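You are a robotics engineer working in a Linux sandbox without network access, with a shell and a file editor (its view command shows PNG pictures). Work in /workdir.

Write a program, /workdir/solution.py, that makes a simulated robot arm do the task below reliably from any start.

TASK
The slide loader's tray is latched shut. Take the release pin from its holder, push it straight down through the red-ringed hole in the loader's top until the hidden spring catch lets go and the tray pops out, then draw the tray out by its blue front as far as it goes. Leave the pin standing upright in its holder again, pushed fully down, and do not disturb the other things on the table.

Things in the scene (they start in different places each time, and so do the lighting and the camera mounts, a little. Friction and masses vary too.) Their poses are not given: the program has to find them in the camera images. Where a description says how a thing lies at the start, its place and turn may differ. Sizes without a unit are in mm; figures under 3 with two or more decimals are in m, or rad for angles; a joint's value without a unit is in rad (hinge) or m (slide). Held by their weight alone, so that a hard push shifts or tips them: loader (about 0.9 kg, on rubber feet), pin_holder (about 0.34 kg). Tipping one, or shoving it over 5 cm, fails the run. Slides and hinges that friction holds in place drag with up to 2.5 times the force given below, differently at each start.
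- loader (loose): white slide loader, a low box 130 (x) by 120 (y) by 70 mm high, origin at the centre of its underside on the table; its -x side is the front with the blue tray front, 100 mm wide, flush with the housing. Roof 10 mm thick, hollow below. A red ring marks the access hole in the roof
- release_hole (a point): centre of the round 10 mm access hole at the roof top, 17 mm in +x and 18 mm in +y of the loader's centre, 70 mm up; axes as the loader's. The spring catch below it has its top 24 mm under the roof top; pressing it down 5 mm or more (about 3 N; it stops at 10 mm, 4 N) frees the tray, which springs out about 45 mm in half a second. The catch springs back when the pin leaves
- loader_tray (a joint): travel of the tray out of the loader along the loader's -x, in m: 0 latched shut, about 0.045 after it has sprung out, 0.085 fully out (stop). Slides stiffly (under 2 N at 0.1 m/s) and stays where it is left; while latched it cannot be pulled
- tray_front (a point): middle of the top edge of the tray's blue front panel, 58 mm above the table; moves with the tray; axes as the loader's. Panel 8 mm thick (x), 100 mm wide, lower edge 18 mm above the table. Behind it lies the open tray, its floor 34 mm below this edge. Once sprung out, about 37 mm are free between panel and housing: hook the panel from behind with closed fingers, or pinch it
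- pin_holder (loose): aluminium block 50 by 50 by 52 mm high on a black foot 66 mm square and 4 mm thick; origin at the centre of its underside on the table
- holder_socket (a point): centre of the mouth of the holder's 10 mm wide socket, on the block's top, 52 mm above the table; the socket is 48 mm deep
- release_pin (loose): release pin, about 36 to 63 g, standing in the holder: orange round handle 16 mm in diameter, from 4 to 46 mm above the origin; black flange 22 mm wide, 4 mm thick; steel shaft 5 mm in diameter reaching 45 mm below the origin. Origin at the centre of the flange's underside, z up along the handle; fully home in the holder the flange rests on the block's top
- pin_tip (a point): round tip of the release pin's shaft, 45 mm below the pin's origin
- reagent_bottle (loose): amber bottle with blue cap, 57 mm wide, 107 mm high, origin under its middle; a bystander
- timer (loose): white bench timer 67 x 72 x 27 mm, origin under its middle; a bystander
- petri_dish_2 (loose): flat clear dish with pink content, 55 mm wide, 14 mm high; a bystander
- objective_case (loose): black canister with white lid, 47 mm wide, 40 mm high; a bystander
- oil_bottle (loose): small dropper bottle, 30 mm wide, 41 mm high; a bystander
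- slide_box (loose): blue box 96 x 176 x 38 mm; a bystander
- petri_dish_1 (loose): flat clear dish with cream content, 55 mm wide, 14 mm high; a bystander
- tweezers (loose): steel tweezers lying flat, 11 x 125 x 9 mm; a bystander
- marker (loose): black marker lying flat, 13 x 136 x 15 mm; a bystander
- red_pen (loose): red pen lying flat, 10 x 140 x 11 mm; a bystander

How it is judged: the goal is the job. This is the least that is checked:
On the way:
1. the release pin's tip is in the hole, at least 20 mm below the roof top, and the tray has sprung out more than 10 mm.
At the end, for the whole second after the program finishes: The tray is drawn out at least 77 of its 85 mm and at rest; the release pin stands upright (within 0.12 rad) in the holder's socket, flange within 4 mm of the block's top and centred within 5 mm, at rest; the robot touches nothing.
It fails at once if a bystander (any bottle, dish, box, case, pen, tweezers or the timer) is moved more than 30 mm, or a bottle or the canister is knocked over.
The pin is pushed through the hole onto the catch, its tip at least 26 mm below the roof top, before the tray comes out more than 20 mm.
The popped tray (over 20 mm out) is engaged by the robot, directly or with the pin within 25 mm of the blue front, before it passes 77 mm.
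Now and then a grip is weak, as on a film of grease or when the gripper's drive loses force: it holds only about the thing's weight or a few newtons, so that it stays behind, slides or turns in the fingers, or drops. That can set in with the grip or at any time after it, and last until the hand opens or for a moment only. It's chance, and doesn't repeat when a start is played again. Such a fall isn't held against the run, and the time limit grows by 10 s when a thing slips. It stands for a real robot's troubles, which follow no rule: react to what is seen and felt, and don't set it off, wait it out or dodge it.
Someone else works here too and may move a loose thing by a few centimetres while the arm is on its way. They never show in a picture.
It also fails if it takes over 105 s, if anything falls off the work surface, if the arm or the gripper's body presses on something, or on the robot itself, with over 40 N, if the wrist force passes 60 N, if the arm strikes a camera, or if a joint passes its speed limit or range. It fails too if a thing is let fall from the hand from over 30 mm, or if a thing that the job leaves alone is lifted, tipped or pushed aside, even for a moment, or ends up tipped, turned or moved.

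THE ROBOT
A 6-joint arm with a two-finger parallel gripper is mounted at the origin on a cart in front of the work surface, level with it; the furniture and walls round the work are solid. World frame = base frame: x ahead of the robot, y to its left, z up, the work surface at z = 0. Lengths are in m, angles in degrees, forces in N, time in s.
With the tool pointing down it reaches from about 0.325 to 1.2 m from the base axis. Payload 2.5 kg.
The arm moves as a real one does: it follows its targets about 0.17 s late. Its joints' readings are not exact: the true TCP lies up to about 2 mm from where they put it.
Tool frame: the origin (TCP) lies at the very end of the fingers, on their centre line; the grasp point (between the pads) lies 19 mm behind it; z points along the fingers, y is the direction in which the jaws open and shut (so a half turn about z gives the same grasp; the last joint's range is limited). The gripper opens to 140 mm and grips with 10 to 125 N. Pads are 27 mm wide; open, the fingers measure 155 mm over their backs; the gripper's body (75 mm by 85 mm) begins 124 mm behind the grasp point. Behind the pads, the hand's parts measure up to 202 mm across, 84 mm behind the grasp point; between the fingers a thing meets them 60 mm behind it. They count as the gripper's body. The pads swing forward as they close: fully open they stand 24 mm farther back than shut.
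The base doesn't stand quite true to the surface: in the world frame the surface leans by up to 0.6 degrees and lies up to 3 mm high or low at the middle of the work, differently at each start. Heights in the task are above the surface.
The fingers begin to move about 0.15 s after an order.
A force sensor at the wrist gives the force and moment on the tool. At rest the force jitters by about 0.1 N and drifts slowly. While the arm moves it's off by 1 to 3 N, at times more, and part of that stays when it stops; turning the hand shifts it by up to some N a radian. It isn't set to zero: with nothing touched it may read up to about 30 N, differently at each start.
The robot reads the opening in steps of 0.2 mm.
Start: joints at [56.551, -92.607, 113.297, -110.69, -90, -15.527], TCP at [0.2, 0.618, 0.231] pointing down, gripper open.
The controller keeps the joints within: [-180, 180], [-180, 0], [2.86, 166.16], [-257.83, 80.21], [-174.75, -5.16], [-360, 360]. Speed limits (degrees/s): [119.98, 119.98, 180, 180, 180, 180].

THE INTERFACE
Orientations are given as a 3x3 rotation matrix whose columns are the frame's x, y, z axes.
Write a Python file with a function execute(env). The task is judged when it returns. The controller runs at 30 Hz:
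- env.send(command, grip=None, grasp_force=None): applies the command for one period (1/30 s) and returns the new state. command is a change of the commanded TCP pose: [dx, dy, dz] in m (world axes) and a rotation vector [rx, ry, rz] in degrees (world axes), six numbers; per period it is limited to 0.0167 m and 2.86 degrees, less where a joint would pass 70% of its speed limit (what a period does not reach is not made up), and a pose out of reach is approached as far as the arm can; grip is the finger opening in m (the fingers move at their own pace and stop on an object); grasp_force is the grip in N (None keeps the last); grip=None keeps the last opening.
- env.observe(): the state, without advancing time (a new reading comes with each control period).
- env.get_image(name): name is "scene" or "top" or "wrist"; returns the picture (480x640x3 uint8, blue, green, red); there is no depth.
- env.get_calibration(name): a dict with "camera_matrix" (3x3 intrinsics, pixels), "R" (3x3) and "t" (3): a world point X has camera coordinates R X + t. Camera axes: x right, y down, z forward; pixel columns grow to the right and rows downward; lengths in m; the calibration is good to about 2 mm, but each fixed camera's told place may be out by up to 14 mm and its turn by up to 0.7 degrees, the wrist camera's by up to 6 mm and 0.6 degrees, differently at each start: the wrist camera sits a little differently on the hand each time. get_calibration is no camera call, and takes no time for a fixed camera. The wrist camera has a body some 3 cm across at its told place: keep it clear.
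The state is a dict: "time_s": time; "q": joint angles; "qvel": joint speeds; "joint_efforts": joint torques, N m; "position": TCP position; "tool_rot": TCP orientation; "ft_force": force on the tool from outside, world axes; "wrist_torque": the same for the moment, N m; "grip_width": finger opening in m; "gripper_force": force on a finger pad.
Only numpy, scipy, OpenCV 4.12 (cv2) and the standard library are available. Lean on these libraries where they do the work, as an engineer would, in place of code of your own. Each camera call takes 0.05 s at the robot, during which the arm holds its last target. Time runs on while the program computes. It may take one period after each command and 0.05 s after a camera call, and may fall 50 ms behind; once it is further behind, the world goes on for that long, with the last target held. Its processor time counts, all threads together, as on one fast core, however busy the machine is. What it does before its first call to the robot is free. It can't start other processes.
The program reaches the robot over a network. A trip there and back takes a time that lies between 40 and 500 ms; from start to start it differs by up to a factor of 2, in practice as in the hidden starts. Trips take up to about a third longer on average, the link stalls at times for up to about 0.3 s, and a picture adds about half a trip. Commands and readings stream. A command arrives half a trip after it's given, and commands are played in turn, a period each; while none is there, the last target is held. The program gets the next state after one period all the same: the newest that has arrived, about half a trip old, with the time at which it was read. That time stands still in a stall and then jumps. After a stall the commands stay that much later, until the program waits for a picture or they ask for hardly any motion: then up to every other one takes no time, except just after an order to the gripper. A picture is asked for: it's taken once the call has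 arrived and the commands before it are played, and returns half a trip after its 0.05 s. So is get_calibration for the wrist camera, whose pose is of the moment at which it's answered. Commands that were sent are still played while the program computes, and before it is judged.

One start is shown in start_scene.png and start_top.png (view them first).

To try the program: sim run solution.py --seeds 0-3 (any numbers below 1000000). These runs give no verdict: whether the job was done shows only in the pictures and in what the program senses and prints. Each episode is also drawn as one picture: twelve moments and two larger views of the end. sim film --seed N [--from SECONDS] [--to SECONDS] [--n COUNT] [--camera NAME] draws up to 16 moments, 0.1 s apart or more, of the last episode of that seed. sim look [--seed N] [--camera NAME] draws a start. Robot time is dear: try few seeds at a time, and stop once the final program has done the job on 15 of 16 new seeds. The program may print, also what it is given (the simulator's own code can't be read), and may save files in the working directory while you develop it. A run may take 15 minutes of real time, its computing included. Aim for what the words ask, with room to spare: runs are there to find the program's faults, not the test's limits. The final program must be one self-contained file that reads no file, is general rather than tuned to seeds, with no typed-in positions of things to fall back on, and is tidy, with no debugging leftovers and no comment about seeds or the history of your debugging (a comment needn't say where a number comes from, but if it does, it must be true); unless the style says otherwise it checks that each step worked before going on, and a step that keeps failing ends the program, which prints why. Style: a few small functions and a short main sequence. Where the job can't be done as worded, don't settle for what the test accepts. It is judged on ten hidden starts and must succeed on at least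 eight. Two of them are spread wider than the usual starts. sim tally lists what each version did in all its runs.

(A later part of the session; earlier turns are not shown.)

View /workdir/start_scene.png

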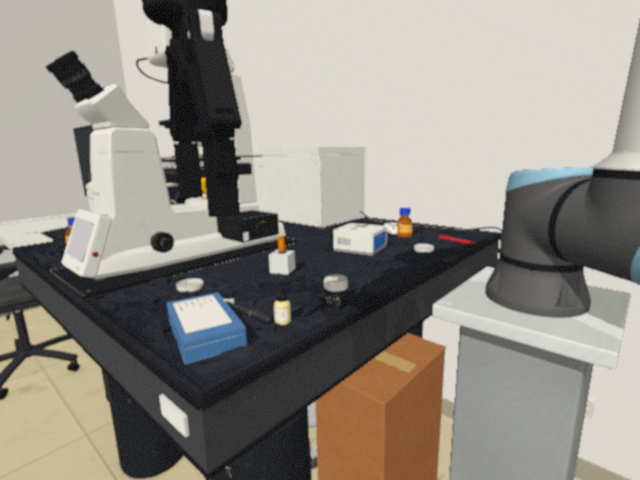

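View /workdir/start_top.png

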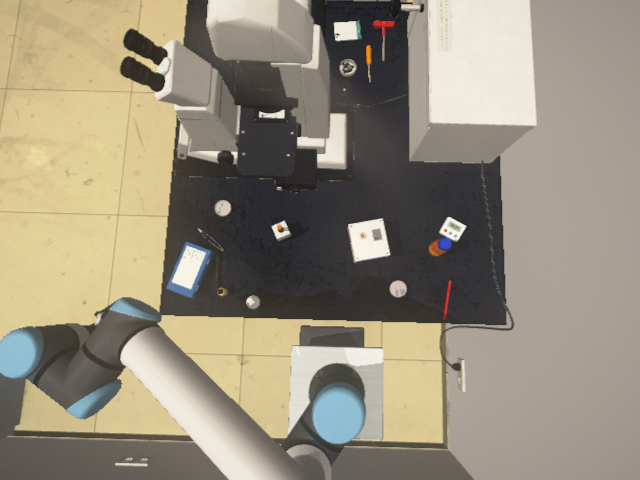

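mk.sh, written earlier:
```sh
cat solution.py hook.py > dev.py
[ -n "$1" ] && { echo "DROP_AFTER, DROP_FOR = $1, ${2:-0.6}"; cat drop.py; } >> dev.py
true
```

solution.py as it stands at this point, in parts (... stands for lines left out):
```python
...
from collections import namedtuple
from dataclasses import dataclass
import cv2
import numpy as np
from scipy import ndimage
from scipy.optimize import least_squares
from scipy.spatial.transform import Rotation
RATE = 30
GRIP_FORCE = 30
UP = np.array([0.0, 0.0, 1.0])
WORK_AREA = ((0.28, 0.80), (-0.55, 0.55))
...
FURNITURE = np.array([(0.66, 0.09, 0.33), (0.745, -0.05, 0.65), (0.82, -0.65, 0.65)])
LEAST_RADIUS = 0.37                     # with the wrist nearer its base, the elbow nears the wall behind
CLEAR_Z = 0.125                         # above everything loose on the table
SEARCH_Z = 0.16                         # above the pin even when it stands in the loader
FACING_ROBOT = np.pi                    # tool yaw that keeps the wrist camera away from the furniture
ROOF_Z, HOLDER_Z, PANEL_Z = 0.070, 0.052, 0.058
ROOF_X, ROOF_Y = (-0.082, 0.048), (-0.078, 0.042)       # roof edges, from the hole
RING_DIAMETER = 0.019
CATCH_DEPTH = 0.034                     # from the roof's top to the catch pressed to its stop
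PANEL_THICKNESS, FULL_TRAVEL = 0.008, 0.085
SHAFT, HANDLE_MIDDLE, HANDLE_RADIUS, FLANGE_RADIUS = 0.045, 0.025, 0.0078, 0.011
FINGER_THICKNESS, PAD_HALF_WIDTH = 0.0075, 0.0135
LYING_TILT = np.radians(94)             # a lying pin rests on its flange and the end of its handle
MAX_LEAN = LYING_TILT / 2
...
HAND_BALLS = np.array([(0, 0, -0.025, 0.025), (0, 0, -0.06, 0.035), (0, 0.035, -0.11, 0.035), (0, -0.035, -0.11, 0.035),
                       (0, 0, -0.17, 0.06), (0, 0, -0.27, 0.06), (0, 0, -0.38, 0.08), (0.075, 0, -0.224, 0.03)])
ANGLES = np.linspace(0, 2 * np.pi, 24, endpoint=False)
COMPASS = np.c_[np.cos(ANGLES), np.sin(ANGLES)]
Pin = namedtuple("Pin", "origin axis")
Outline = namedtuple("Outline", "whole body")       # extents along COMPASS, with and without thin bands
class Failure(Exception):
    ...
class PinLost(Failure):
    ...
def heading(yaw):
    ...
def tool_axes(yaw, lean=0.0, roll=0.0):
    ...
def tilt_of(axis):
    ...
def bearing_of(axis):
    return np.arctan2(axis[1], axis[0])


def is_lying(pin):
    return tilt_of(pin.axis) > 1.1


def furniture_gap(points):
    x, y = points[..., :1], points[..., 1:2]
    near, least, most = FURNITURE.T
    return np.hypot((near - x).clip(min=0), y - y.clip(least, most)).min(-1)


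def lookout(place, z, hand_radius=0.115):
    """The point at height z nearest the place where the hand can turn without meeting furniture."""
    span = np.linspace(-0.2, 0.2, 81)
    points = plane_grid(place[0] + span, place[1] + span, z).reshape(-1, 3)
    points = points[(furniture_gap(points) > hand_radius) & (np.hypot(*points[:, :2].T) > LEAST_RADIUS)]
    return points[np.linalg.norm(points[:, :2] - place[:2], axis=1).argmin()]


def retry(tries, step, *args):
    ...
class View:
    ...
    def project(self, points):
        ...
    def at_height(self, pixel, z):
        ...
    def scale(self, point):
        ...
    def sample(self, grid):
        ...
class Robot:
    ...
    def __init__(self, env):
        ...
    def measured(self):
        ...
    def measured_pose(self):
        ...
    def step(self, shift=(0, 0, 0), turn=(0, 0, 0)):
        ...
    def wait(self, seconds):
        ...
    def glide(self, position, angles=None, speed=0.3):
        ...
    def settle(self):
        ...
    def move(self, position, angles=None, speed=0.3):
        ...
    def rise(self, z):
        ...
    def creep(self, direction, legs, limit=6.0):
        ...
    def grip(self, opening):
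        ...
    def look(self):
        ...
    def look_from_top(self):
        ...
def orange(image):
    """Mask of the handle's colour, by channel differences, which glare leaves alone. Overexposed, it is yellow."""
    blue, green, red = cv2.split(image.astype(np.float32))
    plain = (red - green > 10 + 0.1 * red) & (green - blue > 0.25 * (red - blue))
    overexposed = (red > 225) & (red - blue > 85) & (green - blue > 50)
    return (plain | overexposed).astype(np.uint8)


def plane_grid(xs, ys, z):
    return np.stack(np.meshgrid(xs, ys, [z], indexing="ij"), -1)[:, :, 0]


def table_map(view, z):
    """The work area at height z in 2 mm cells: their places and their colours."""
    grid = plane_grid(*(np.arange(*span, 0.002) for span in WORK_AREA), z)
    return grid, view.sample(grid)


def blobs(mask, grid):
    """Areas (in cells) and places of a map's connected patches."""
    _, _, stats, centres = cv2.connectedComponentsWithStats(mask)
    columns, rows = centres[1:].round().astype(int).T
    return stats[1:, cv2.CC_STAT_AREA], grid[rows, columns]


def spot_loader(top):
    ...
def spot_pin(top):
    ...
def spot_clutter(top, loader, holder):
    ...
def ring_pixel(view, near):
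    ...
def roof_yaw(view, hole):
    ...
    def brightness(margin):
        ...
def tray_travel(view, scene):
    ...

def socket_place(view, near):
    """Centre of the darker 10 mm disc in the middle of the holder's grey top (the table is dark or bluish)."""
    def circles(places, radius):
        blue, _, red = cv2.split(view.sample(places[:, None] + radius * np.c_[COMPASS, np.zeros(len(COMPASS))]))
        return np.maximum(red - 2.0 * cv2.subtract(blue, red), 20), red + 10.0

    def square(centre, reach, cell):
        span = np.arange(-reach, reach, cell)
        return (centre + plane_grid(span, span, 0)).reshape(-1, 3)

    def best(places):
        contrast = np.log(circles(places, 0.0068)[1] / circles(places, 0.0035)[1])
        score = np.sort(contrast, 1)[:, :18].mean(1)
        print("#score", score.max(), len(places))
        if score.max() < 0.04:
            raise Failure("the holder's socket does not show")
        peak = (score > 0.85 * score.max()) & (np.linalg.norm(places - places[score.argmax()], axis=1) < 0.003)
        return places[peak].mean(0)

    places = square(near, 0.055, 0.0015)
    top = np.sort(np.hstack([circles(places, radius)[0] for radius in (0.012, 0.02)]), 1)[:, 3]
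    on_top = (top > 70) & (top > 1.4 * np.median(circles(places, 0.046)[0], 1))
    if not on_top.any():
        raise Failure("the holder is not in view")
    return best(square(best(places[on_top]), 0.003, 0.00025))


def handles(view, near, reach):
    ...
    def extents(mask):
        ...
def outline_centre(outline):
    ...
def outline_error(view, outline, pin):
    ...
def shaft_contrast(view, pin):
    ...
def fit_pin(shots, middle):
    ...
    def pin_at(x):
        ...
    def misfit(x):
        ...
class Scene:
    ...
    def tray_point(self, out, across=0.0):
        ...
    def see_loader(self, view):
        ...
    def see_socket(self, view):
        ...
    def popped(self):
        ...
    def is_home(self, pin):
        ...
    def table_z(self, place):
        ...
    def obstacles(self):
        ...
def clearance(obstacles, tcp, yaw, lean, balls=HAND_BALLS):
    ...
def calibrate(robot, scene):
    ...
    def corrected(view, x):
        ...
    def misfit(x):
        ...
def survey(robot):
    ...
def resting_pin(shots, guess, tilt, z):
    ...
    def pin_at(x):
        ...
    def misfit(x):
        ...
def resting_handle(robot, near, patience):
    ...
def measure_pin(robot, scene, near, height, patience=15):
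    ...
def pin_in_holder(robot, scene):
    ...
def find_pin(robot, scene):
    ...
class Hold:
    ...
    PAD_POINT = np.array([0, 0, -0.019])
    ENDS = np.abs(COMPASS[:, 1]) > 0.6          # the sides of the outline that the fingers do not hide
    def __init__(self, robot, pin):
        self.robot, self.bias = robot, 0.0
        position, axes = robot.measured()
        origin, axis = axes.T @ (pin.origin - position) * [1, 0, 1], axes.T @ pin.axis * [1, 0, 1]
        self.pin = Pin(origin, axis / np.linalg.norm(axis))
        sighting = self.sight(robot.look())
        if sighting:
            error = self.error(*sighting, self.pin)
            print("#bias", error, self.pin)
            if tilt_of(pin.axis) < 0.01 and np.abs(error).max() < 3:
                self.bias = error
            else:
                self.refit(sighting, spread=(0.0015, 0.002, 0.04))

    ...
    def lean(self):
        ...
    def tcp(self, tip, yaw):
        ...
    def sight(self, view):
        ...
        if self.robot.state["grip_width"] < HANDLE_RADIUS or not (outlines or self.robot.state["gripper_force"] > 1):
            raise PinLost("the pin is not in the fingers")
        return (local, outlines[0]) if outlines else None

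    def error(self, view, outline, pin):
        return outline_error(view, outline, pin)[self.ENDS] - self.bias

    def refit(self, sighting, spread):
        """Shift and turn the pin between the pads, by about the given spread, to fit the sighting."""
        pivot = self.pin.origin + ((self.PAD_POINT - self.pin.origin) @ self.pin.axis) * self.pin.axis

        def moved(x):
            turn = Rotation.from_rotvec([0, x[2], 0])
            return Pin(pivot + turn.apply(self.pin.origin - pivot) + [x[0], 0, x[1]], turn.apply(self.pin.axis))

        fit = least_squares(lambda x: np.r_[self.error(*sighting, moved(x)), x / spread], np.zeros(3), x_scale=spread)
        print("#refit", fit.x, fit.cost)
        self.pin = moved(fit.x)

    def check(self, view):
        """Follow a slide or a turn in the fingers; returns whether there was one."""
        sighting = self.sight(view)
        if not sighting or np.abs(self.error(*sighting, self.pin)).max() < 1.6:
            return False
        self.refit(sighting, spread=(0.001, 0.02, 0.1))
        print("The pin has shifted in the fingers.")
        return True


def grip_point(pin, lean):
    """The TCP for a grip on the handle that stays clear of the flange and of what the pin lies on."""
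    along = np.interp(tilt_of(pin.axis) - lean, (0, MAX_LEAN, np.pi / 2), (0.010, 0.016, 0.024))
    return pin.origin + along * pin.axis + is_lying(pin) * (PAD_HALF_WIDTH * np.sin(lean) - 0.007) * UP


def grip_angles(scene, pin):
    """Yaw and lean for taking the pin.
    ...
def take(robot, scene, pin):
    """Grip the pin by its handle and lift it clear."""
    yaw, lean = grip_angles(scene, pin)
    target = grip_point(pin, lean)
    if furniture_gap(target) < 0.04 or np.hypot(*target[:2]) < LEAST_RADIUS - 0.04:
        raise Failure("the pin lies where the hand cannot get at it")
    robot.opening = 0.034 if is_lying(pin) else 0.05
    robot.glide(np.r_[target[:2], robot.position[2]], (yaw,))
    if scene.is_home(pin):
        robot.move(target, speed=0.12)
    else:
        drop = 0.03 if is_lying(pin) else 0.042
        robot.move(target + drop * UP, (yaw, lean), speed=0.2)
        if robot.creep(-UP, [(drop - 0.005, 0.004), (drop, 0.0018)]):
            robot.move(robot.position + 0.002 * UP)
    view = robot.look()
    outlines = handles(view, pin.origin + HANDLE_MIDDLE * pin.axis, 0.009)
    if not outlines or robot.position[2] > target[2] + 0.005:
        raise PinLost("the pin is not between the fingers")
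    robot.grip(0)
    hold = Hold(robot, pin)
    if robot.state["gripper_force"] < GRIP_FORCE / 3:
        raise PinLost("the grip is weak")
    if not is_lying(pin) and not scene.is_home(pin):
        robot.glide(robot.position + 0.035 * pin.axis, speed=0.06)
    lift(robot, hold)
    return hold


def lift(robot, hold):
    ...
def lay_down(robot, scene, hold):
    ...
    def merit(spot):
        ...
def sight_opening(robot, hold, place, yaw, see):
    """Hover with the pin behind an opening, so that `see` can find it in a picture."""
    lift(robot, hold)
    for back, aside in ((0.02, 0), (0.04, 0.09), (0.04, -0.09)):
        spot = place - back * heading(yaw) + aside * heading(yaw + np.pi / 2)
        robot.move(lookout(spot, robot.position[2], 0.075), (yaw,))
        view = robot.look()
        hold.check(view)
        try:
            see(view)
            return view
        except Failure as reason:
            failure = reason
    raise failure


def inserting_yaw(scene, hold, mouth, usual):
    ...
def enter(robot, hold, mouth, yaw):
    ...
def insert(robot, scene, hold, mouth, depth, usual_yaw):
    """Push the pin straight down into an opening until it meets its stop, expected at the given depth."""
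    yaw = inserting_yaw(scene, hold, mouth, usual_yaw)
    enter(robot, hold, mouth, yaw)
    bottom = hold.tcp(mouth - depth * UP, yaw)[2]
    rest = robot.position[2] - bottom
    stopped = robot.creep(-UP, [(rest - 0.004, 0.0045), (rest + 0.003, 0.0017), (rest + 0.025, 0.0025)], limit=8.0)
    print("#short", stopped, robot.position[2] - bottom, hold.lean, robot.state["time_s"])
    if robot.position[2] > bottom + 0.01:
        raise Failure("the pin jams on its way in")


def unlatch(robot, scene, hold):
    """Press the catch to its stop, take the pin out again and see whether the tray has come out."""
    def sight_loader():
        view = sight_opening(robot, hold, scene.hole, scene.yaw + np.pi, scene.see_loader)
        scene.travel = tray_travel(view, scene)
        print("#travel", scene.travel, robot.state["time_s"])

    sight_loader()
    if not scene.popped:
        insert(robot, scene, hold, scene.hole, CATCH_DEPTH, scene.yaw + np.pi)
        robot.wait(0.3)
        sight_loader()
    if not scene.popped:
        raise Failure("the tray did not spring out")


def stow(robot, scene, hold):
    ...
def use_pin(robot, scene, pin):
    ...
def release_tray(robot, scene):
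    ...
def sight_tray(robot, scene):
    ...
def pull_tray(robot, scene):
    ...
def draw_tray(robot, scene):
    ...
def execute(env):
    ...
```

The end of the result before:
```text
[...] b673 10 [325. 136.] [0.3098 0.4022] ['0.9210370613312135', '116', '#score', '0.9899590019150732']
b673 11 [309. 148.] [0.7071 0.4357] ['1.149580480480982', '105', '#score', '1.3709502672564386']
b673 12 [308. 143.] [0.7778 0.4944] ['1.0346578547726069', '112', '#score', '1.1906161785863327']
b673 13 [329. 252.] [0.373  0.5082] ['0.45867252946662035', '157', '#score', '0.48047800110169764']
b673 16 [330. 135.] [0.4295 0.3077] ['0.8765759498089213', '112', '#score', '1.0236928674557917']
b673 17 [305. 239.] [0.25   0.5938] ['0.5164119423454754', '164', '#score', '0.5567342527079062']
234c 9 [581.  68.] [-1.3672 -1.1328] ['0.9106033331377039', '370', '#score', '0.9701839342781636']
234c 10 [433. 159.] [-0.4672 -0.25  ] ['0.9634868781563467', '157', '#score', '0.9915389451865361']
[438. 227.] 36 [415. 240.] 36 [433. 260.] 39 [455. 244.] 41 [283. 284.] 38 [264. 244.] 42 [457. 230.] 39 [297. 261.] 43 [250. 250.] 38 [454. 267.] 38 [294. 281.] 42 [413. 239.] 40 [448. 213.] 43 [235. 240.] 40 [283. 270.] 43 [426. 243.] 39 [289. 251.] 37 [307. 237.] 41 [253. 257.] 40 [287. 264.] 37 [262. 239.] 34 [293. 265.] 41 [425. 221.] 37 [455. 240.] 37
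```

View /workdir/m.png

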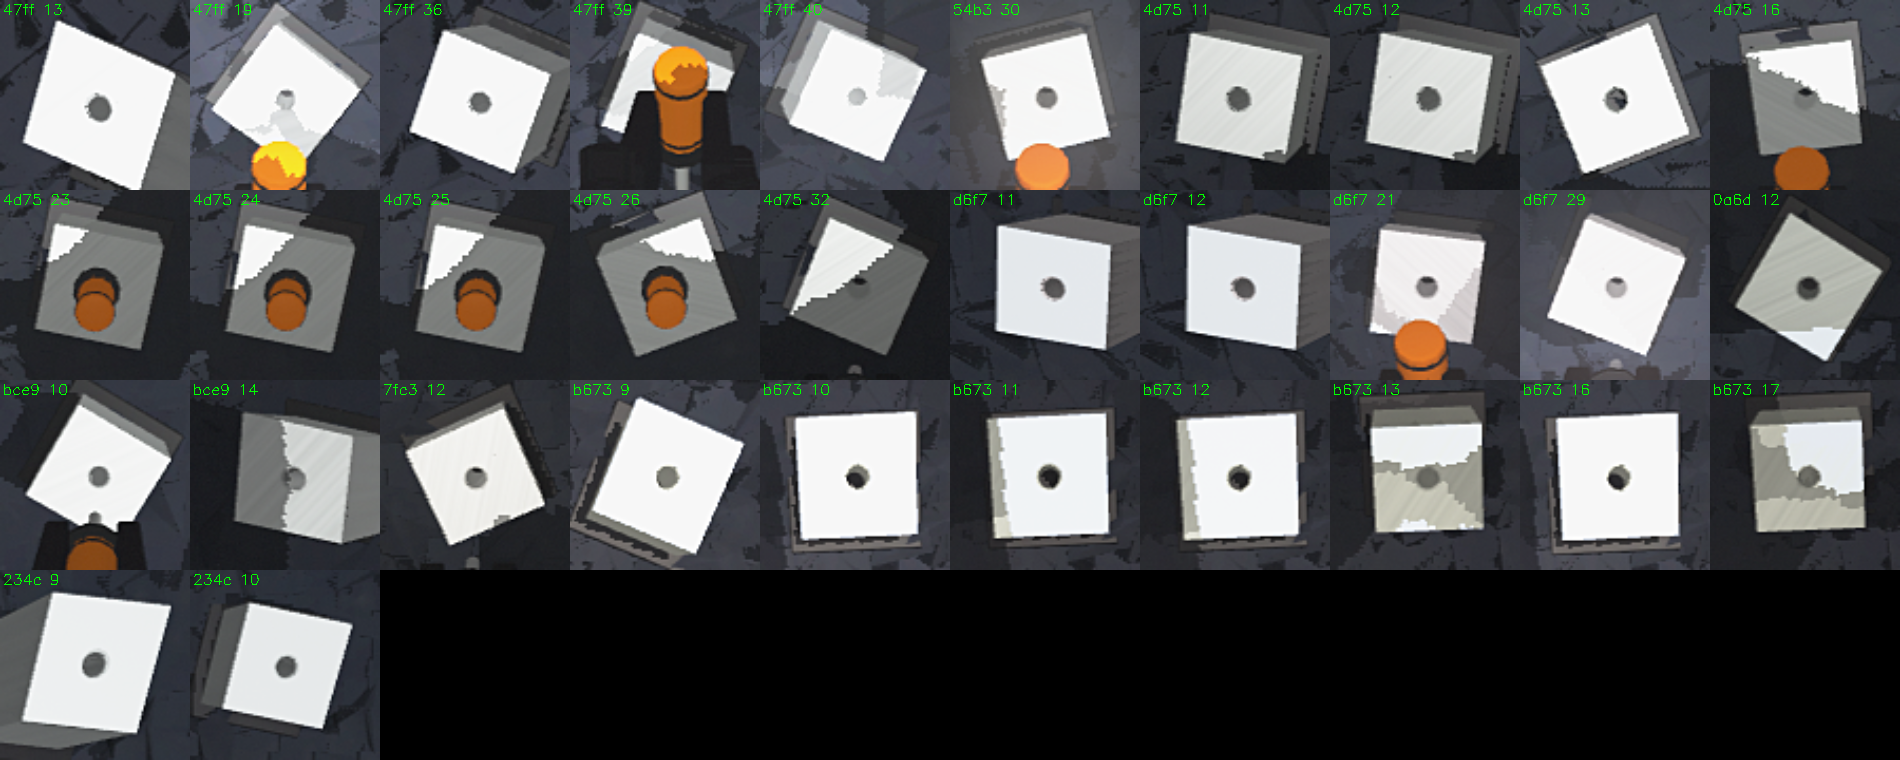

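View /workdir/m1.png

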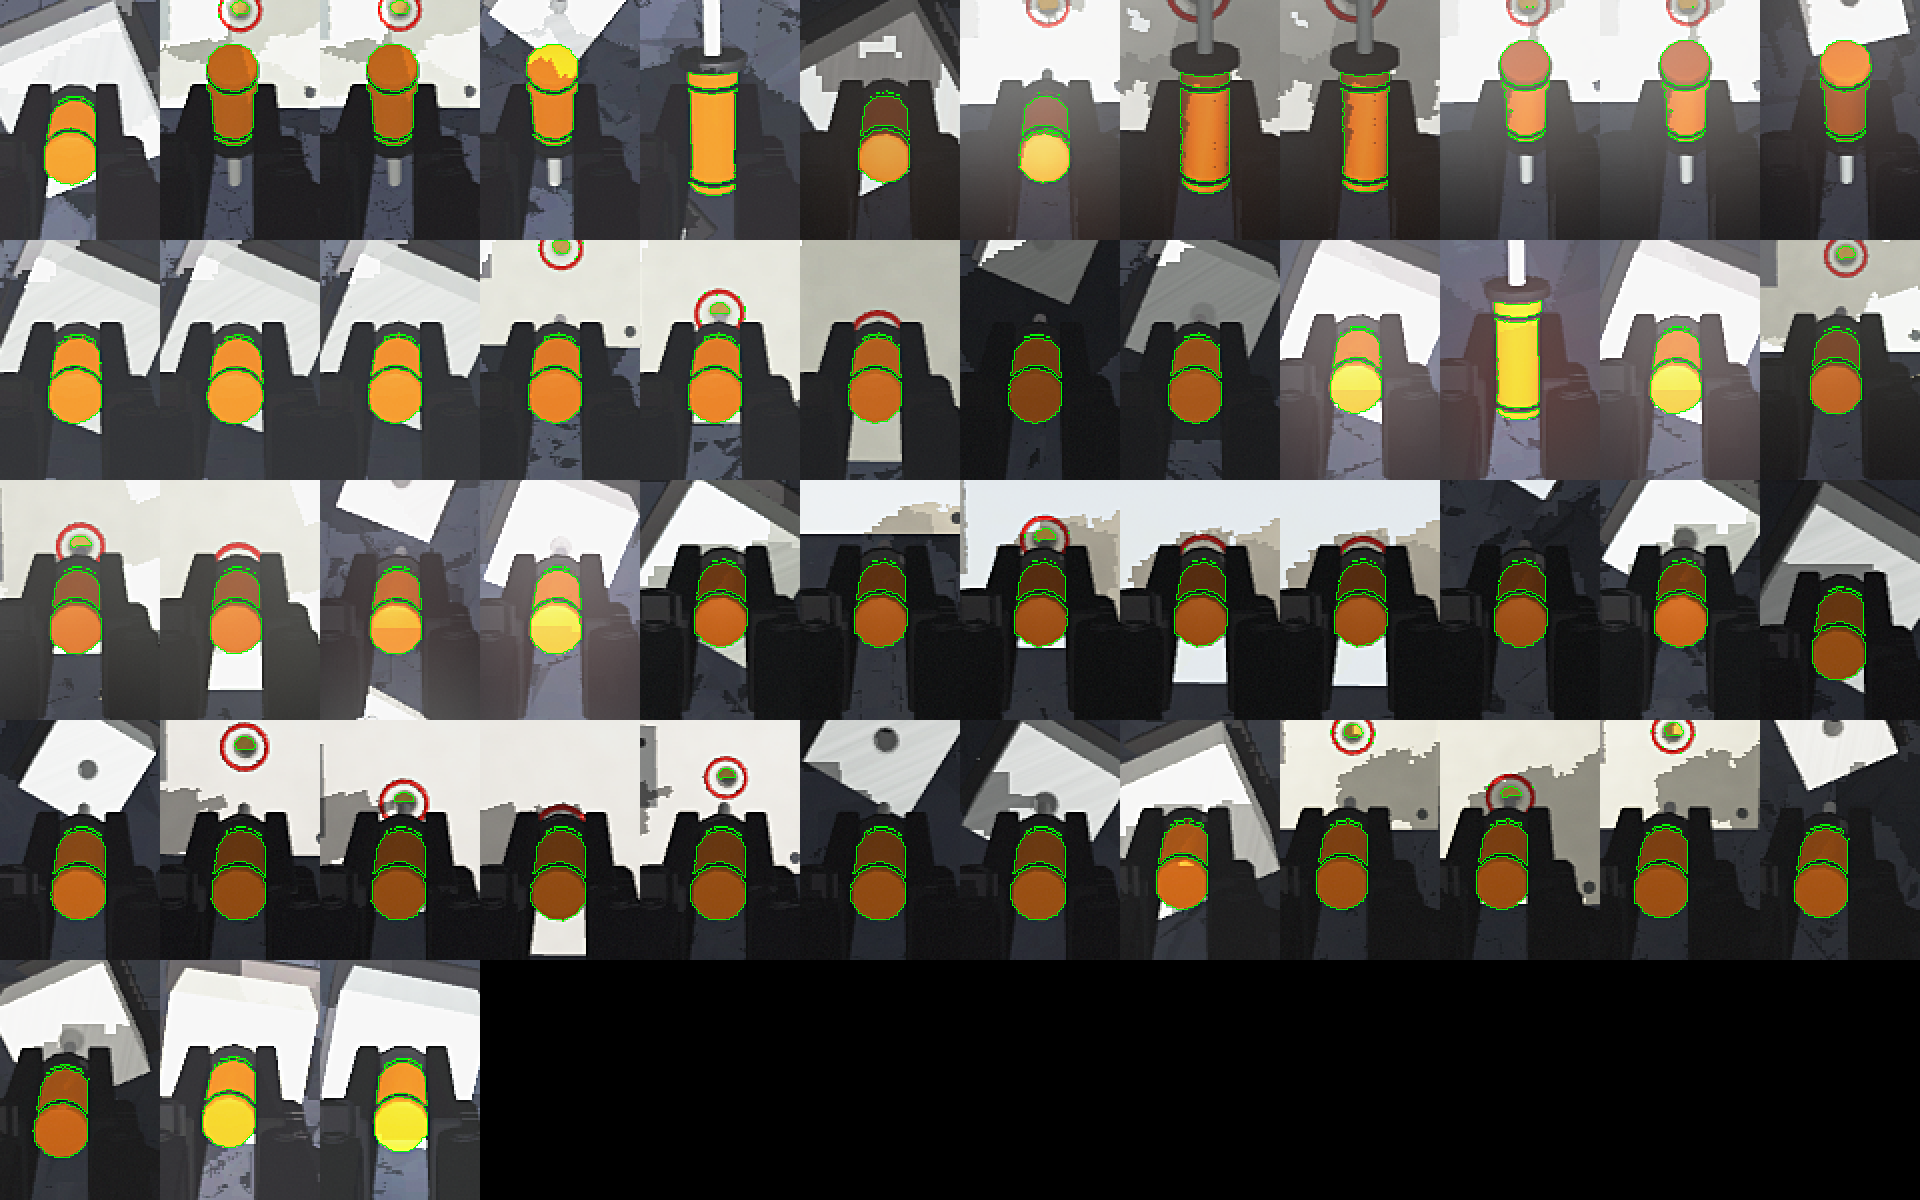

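```bash
cd /workdir; python3 - <<'E'
s=open('solution.py').read()
def rep(a,b):
    global s
    assert s.count(a)==1,a
    s=s.replace(a,b)
def between(a,b,new):
    global s
    i=s.index(a);j=s.index(b,i);s=s[:i]+new+s[j:]
rep("10 + 0.1 * red","8 + 0.09 * red")
rep("(top > 70)","(top > 58)")
rep('''    def square(centre, reach, cell):
        span = np.arange(-reach, reach, cell)
        return (centre + plane_grid(span, span, 0)).reshape(-1, 3)

''','')
rep("square(near, 0.055, 0.0015)","disc(near, 0.055, 0.0015)")
rep("best(square(best","best(disc(best")
between("def plane_grid(","def table_map","")
rep("def furniture_gap(",'''def plane_grid(xs, ys, z):
    return np.stack(np.meshgrid(xs, ys, [z], indexing="ij"), -1)[:, :, 0]


def disc(centre, radius, cell):
    """Grid points on a level disc."""
    span = np.arange(-radius, radius, cell)
    offsets = plane_grid(span, span, 0).reshape(-1, 3)
    return centre + offsets[np.linalg.norm(offsets, axis=1) <= radius]


def furniture_gap(''')
rep('''    span = np.linspace(-0.2, 0.2, 81)
    points = plane_grid(place[0] + span, place[1] + span, z).reshape(-1, 3)
''','''    points = disc(np.r_[place[:2], z], 0.25, 0.005)
''')
between("    def refit(","def grip_point",'''    def refit(self, sighting, spread):
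        """Shift and turn the pin between the pads, by about the given spread, if that explains the sighting."""
        pivot = self.pin.origin + ((self.PAD_POINT - self.pin.origin) @ self.pin.axis) * self.pin.axis

        def moved(x):
            turn = Rotation.from_rotvec([0, x[2], 0])
            return Pin(pivot + turn.apply(self.pin.origin - pivot) + [x[0], 0, x[1]], turn.apply(self.pin.axis))

        fit = least_squares(lambda x: np.r_[self.error(*sighting, moved(x)), x / spread], np.zeros(3), x_scale=spread)
        print("#refit", fit.x, np.sqrt(np.mean(fit.fun[:-3] ** 2)))
        explained = np.sqrt(np.mean(fit.fun[:-3] ** 2)) < 0.9
        if explained:
            self.pin = moved(fit.x)
        return explained

    def check(self, view):
        """Follow a slide or a turn in the fingers; returns whether there was one."""
        sighting = self.sight(view)
        if sighting and np.abs(self.error(*sighting, self.pin)).max() > 1.8 and self.refit(sighting, (0.001, 0.02, 0.1)):
            print("The pin has shifted in the fingers.")
            return True
        return False


''')
rep('''            if tilt_of(pin.axis) < 0.01 and np.abs(error).max() < 3:
                self.bias = error
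            else:
                self.refit(sighting, spread=(0.0015, 0.002, 0.04))
''','''            if tilt_of(pin.axis) > 0.01 or np.abs(error).max() > 3:
                self.refit(sighting, (0.0015, 0.002, 0.02 if is_lying(pin) else 0.06))
            self.bias = self.error(*sighting, self.pin)
''')
rep("np.sin(lean) - 0.007) * UP","np.sin(lean) - 0.008) * UP")
rep('''        drop = 0.03 if is_lying(pin) else 0.042
        robot.move(target + drop * UP, (yaw, lean), speed=0.2)
        if robot.creep(-UP, [(drop - 0.005, 0.004), (drop, 0.0018)]):
            robot.move(robot.position + 0.002 * UP)
''','''        drop, extra = (0.02, 0.003) if is_lying(pin) else (0.04, 0.0)
        robot.move(target + drop * UP, (yaw, lean), speed=0.2)
        if robot.creep(-UP, [(drop - 0.002, 0.004), (drop + extra, 0.0015)], limit=4.0):
            robot.glide(robot.position + 0.001 * UP)
        robot.settle()
        print("#down", robot.position - target)
''')
rep("for back, aside in ((0.02, 0), (0.04, 0.09), (0.04, -0.09)):","for back, aside in ((0.02 + 0.025 * abs(hold.lean), 0), (0.03, -0.09), (0.03, 0.09)):")
rep('''    if robot.position[2] > bottom + 0.01:
        raise Failure("the pin jams on its way in")
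''','''    robot.wait(0.15)
    hold.check(robot.look())
    if not stopped or abs(robot.position[2] - hold.tcp(mouth - depth * UP, yaw)[2]) > 0.007:
        raise Failure("the pin did not stop at the depth it should")
''')
rep("        robot.wait(0.3)\n        sight_loader()","        sight_loader()")
open('solution.py','w').write(s)
E
sh mk.sh;  sim run dev.py --seeds 7-12 | grep -v '#bias'
```

```text
seed 7: ran (50.76 s, 0.12 s of it while the program computed)
  peaks (forces smoothed over 0.04 s; joint_speed as a share of its limit): {'wrist_N': 16.1, 'joint_speed': 0.54}
  printed:
    #fit Pin(origin=array([ 0.5333, -0.42  ,  0.0465]), axis=array([ 0.0164, -0.0008,  0.9999])) 0.9384770633447639 0.42936321764173757 [0.52   0.0931 0.0709] 13.4
    #travel 0.0 19.8
    #short True 0.0008847600738307315 0.0001976783545045615 25.0583
    #travel 0.044 27.0417
    #score 0.25631669005008845 215
    #score 0.25631669005008845 439
    #socket [ 0.5335 -0.4198  0.05  ] 29.7
    #short True 0.00031681788136458944 0.0001976783545045615 35.8583
    #home [-0.0004 -0.0001  0.0003] 0.4057640057969763
    #tray 0.044 [0.5202 0.0941 0.0709] -12.000000000000002 40.7917
    #stop True [0.3683 0.108  0.0459]
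    #tray 0.0845 [0.5198 0.0941 0.0709] -12.000000000000002 49.4167
    Done: the pin is back in its holder and the tray is out 84 mm.
    dump 47ff
seed 8: ran (48.8 s, 0.09 s of it while the program computed)
  peaks (forces smoothed over 0.04 s; joint_speed as a share of its limit): {'wrist_N': 17.22, 'joint_speed': 0.54}; upsets: ['loader was moved 16 mm at 2.7 s']
  printed:
    #fit Pin(origin=array([0.4511, 0.1469, 0.0524]), axis=array([ 0.0347, -0.0024,  0.9994])) 1.992543161719221 0.39294052377766336 [0.6183 0.1046 0.0689] 11.95
    #refit [-0.     -0.0009 -0.0349] 0.46692162510224355
    The pin has shifted in the fingers.
    #travel 0.0 18.2083
    #short True 0.0008682526812731489 -0.03456008252396796 23.9917
    #refit [0.     0.0013 0.0341] 0.37652994736349055
    The pin has shifted in the fingers.
    #refit [ 0.     -0.0013 -0.0337] 0.4781870289193765
    The pin has shifted in the fingers.
    #travel 0.0445 27.3417
    #score 0.6037173927375268 181
    #score 0.6232394350888394 439
    #socket [0.4517 0.1476 0.0519] 28.7333
    #short True 0.0014502049832267189 -0.03411322371530616 34.75
    #refit [0.0001 0.0012 0.0402] 0.42902406822211775
    The pin has shifted in the fingers.
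    #home [-0.0013 -0.      0.0006] 0.6869317415615304
    #tray 0.0455 [0.6186 0.1047 0.0689] 13.5 39.075
    #stop False [0.474  0.0515 0.0439]
    #tray 0.08600000000000001 [0.6186 0.1047 0.0689] 13.0 47.4583
    Done: the pin is back in its holder and the tray is out 86 mm.
    dump b673
seed 9: ran (57.43 s, 0.07 s of it while the program computed)
  peaks (forces smoothed over 0.04 s; joint_speed as a share of its limit): {'wrist_N': 20.21, 'joint_speed': 0.49}; upsets: ['loader was moved 22 mm at 3.5 s']
  printed:
    #fit Pin(origin=array([0.4779, 0.3327, 0.0499]), axis=array([0.0294, 0.0062, 0.9995])) 1.722967428211224 0.35589070754958746 [ 0.5188 -0.1947  0.0689] 15.1833
    #travel 0.0 22.0417
    #short True 0.0011281113529756776 0.00035324097284267827 28.3583
    #travel 0.0455 30.625
    #score 0.6942449197823009 154
    #score 0.7064441622959701 439
    #socket [0.4777 0.3331 0.0507] 33.5417
    #short True 0.0002478561873522356 0.00035324097284267827 40.75
    #home [-0.0002  0.0005  0.0005] 0.43248765928609295
    #tray 0.046 [ 0.5204 -0.1943  0.0689] 12.5 46.4
    #stop False [ 0.3749 -0.245   0.0439]
    #tray 0.08600000000000001 [ 0.5204 -0.1942  0.0689] 12.5 56.05
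    Done: the pin is back in its holder and the tray is out 86 mm.
    dump 54b3
seed 10: ran (52.29 s, 0.06 s of it while the program computed)
  peaks (forces smoothed over 0.04 s; joint_speed as a share of its limit): {'wrist_N': 17.34, 'joint_speed': 0.53}
  printed:
    #fit Pin(origin=array([ 0.4083, -0.407 ,  0.0499]), axis=array([ 0.0309, -0.0002,  0.9995])) 1.7700881064082412 0.50487787401807 [ 0.5952 -0.1467  0.0689] 13.8083
    #travel 0.0 19.775
    #short True -0.0006656441031169663 9.226914852190511e-05 25.975
    #travel 0.043000000000000003 28.0833
    #score 0.6713287544933144 135
    #score 0.6920494360410117 439
    #socket [ 0.4092 -0.4074  0.0509] 30.2167
    #short True 0.0002781489042046406 9.226914852190511e-05 37.1583
    #home [-0.0003  0.0001  0.0007] 0.6696116528904918
    #tray 0.043000000000000003 [ 0.5946 -0.1464  0.0689] -16.0 42.0667
    #stop True [ 0.4446 -0.1221  0.0439]
    #tray 0.0835 [ 0.5939 -0.1463  0.0689] -15.5 50.9333
    Done: the pin is back in its holder and the tray is out 84 mm.
    dump 7fc3
seed 11: ran (49.6 s, 0.09 s of it while the program computed)
  peaks (forces smoothed over 0.04 s; joint_speed as a share of its limit): {'wrist_N': 20.42, 'joint_speed': 0.48}
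  printed:
    #fit Pin(origin=array([0.3949, 0.1633, 0.0505]), axis=array([ 0.0294, -0.0036,  0.9996])) 1.699128324322517 0.3775886670415461 [ 0.6017 -0.1493  0.0674] 13.5833
    #travel 0.0 19.5167
    #short True 2.8793508308783133e-05 0.00032309408375105433 24.9667
    #travel 0.0425 26.95
    #score 0.8367625155903082 109
    #score 0.8767256096889519 439
    #socket [0.396  0.1639 0.0481] 29.2333
    #short True 0.0003156022302241157 0.00032309408375105433 35.325
    #home [0.0005 0.0003 0.0001] 0.3296429704348984
    #tray 0.0425 [ 0.6011 -0.1493  0.0674] -21.5 40.1333
    #stop True [ 0.4543 -0.1109  0.0424]
    #tray 0.0825 [ 0.6004 -0.1491  0.0674] -21.5 48.2583
    Done: the pin is back in its holder and the tray is out 82 mm.
    dump 6949
seed 12: ran (48.86 s, 0.07 s of it while the program computed)
  peaks (forces smoothed over 0.04 s; joint_speed as a share of its limit): {'wrist_N': 19.33, 'joint_speed': 0.54}
  printed:
    #fit Pin(origin=array([ 0.5319, -0.2605,  0.0526]), axis=array([0.0197, 0.008 , 0.9998])) 1.2214591138223108 0.3177492218858303 [0.535  0.0867 0.0707] 12.6
    #travel 0.0 18.3167
    #short True -0.001676176716718658 0.00022623122949929419 24.1083
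    #travel 0.0445 26.0917
    #score 0.3684632663102575 209
    #score 0.37940268272411726 439
    #socket [ 0.5326 -0.261   0.053 ] 28.2583
    #short True 0.00031611474965333175 0.00022623122949929419 34.4167
    #home [-0.0003  0.0004  0.0004] 0.4434157828562711
    #tray 0.0445 [0.5358 0.087  0.0707] -14.500000000000002 39.15
    #stop True [0.384  0.1077 0.0457]
    #tray 0.085 [0.5355 0.087  0.0707] -14.500000000000002 47.5167
    Done: the pin is back in its holder and the tray is out 85 mm.
    dump 3b7c
seed 7 drawn, picture: /workdir/pics/film_26_7.png
seed 8 drawn, picture: /workdir/pics/film_26_8.png
seed 9 drawn, picture: /workdir/pics/film_26_9.png
seed 10 drawn, picture: /workdir/pics/film_26_10.png
seed 11 drawn, picture: /workdir/pics/film_26_11.png
seed 12 drawn, picture: /workdir/pics/film_26_12.png
6 run
```

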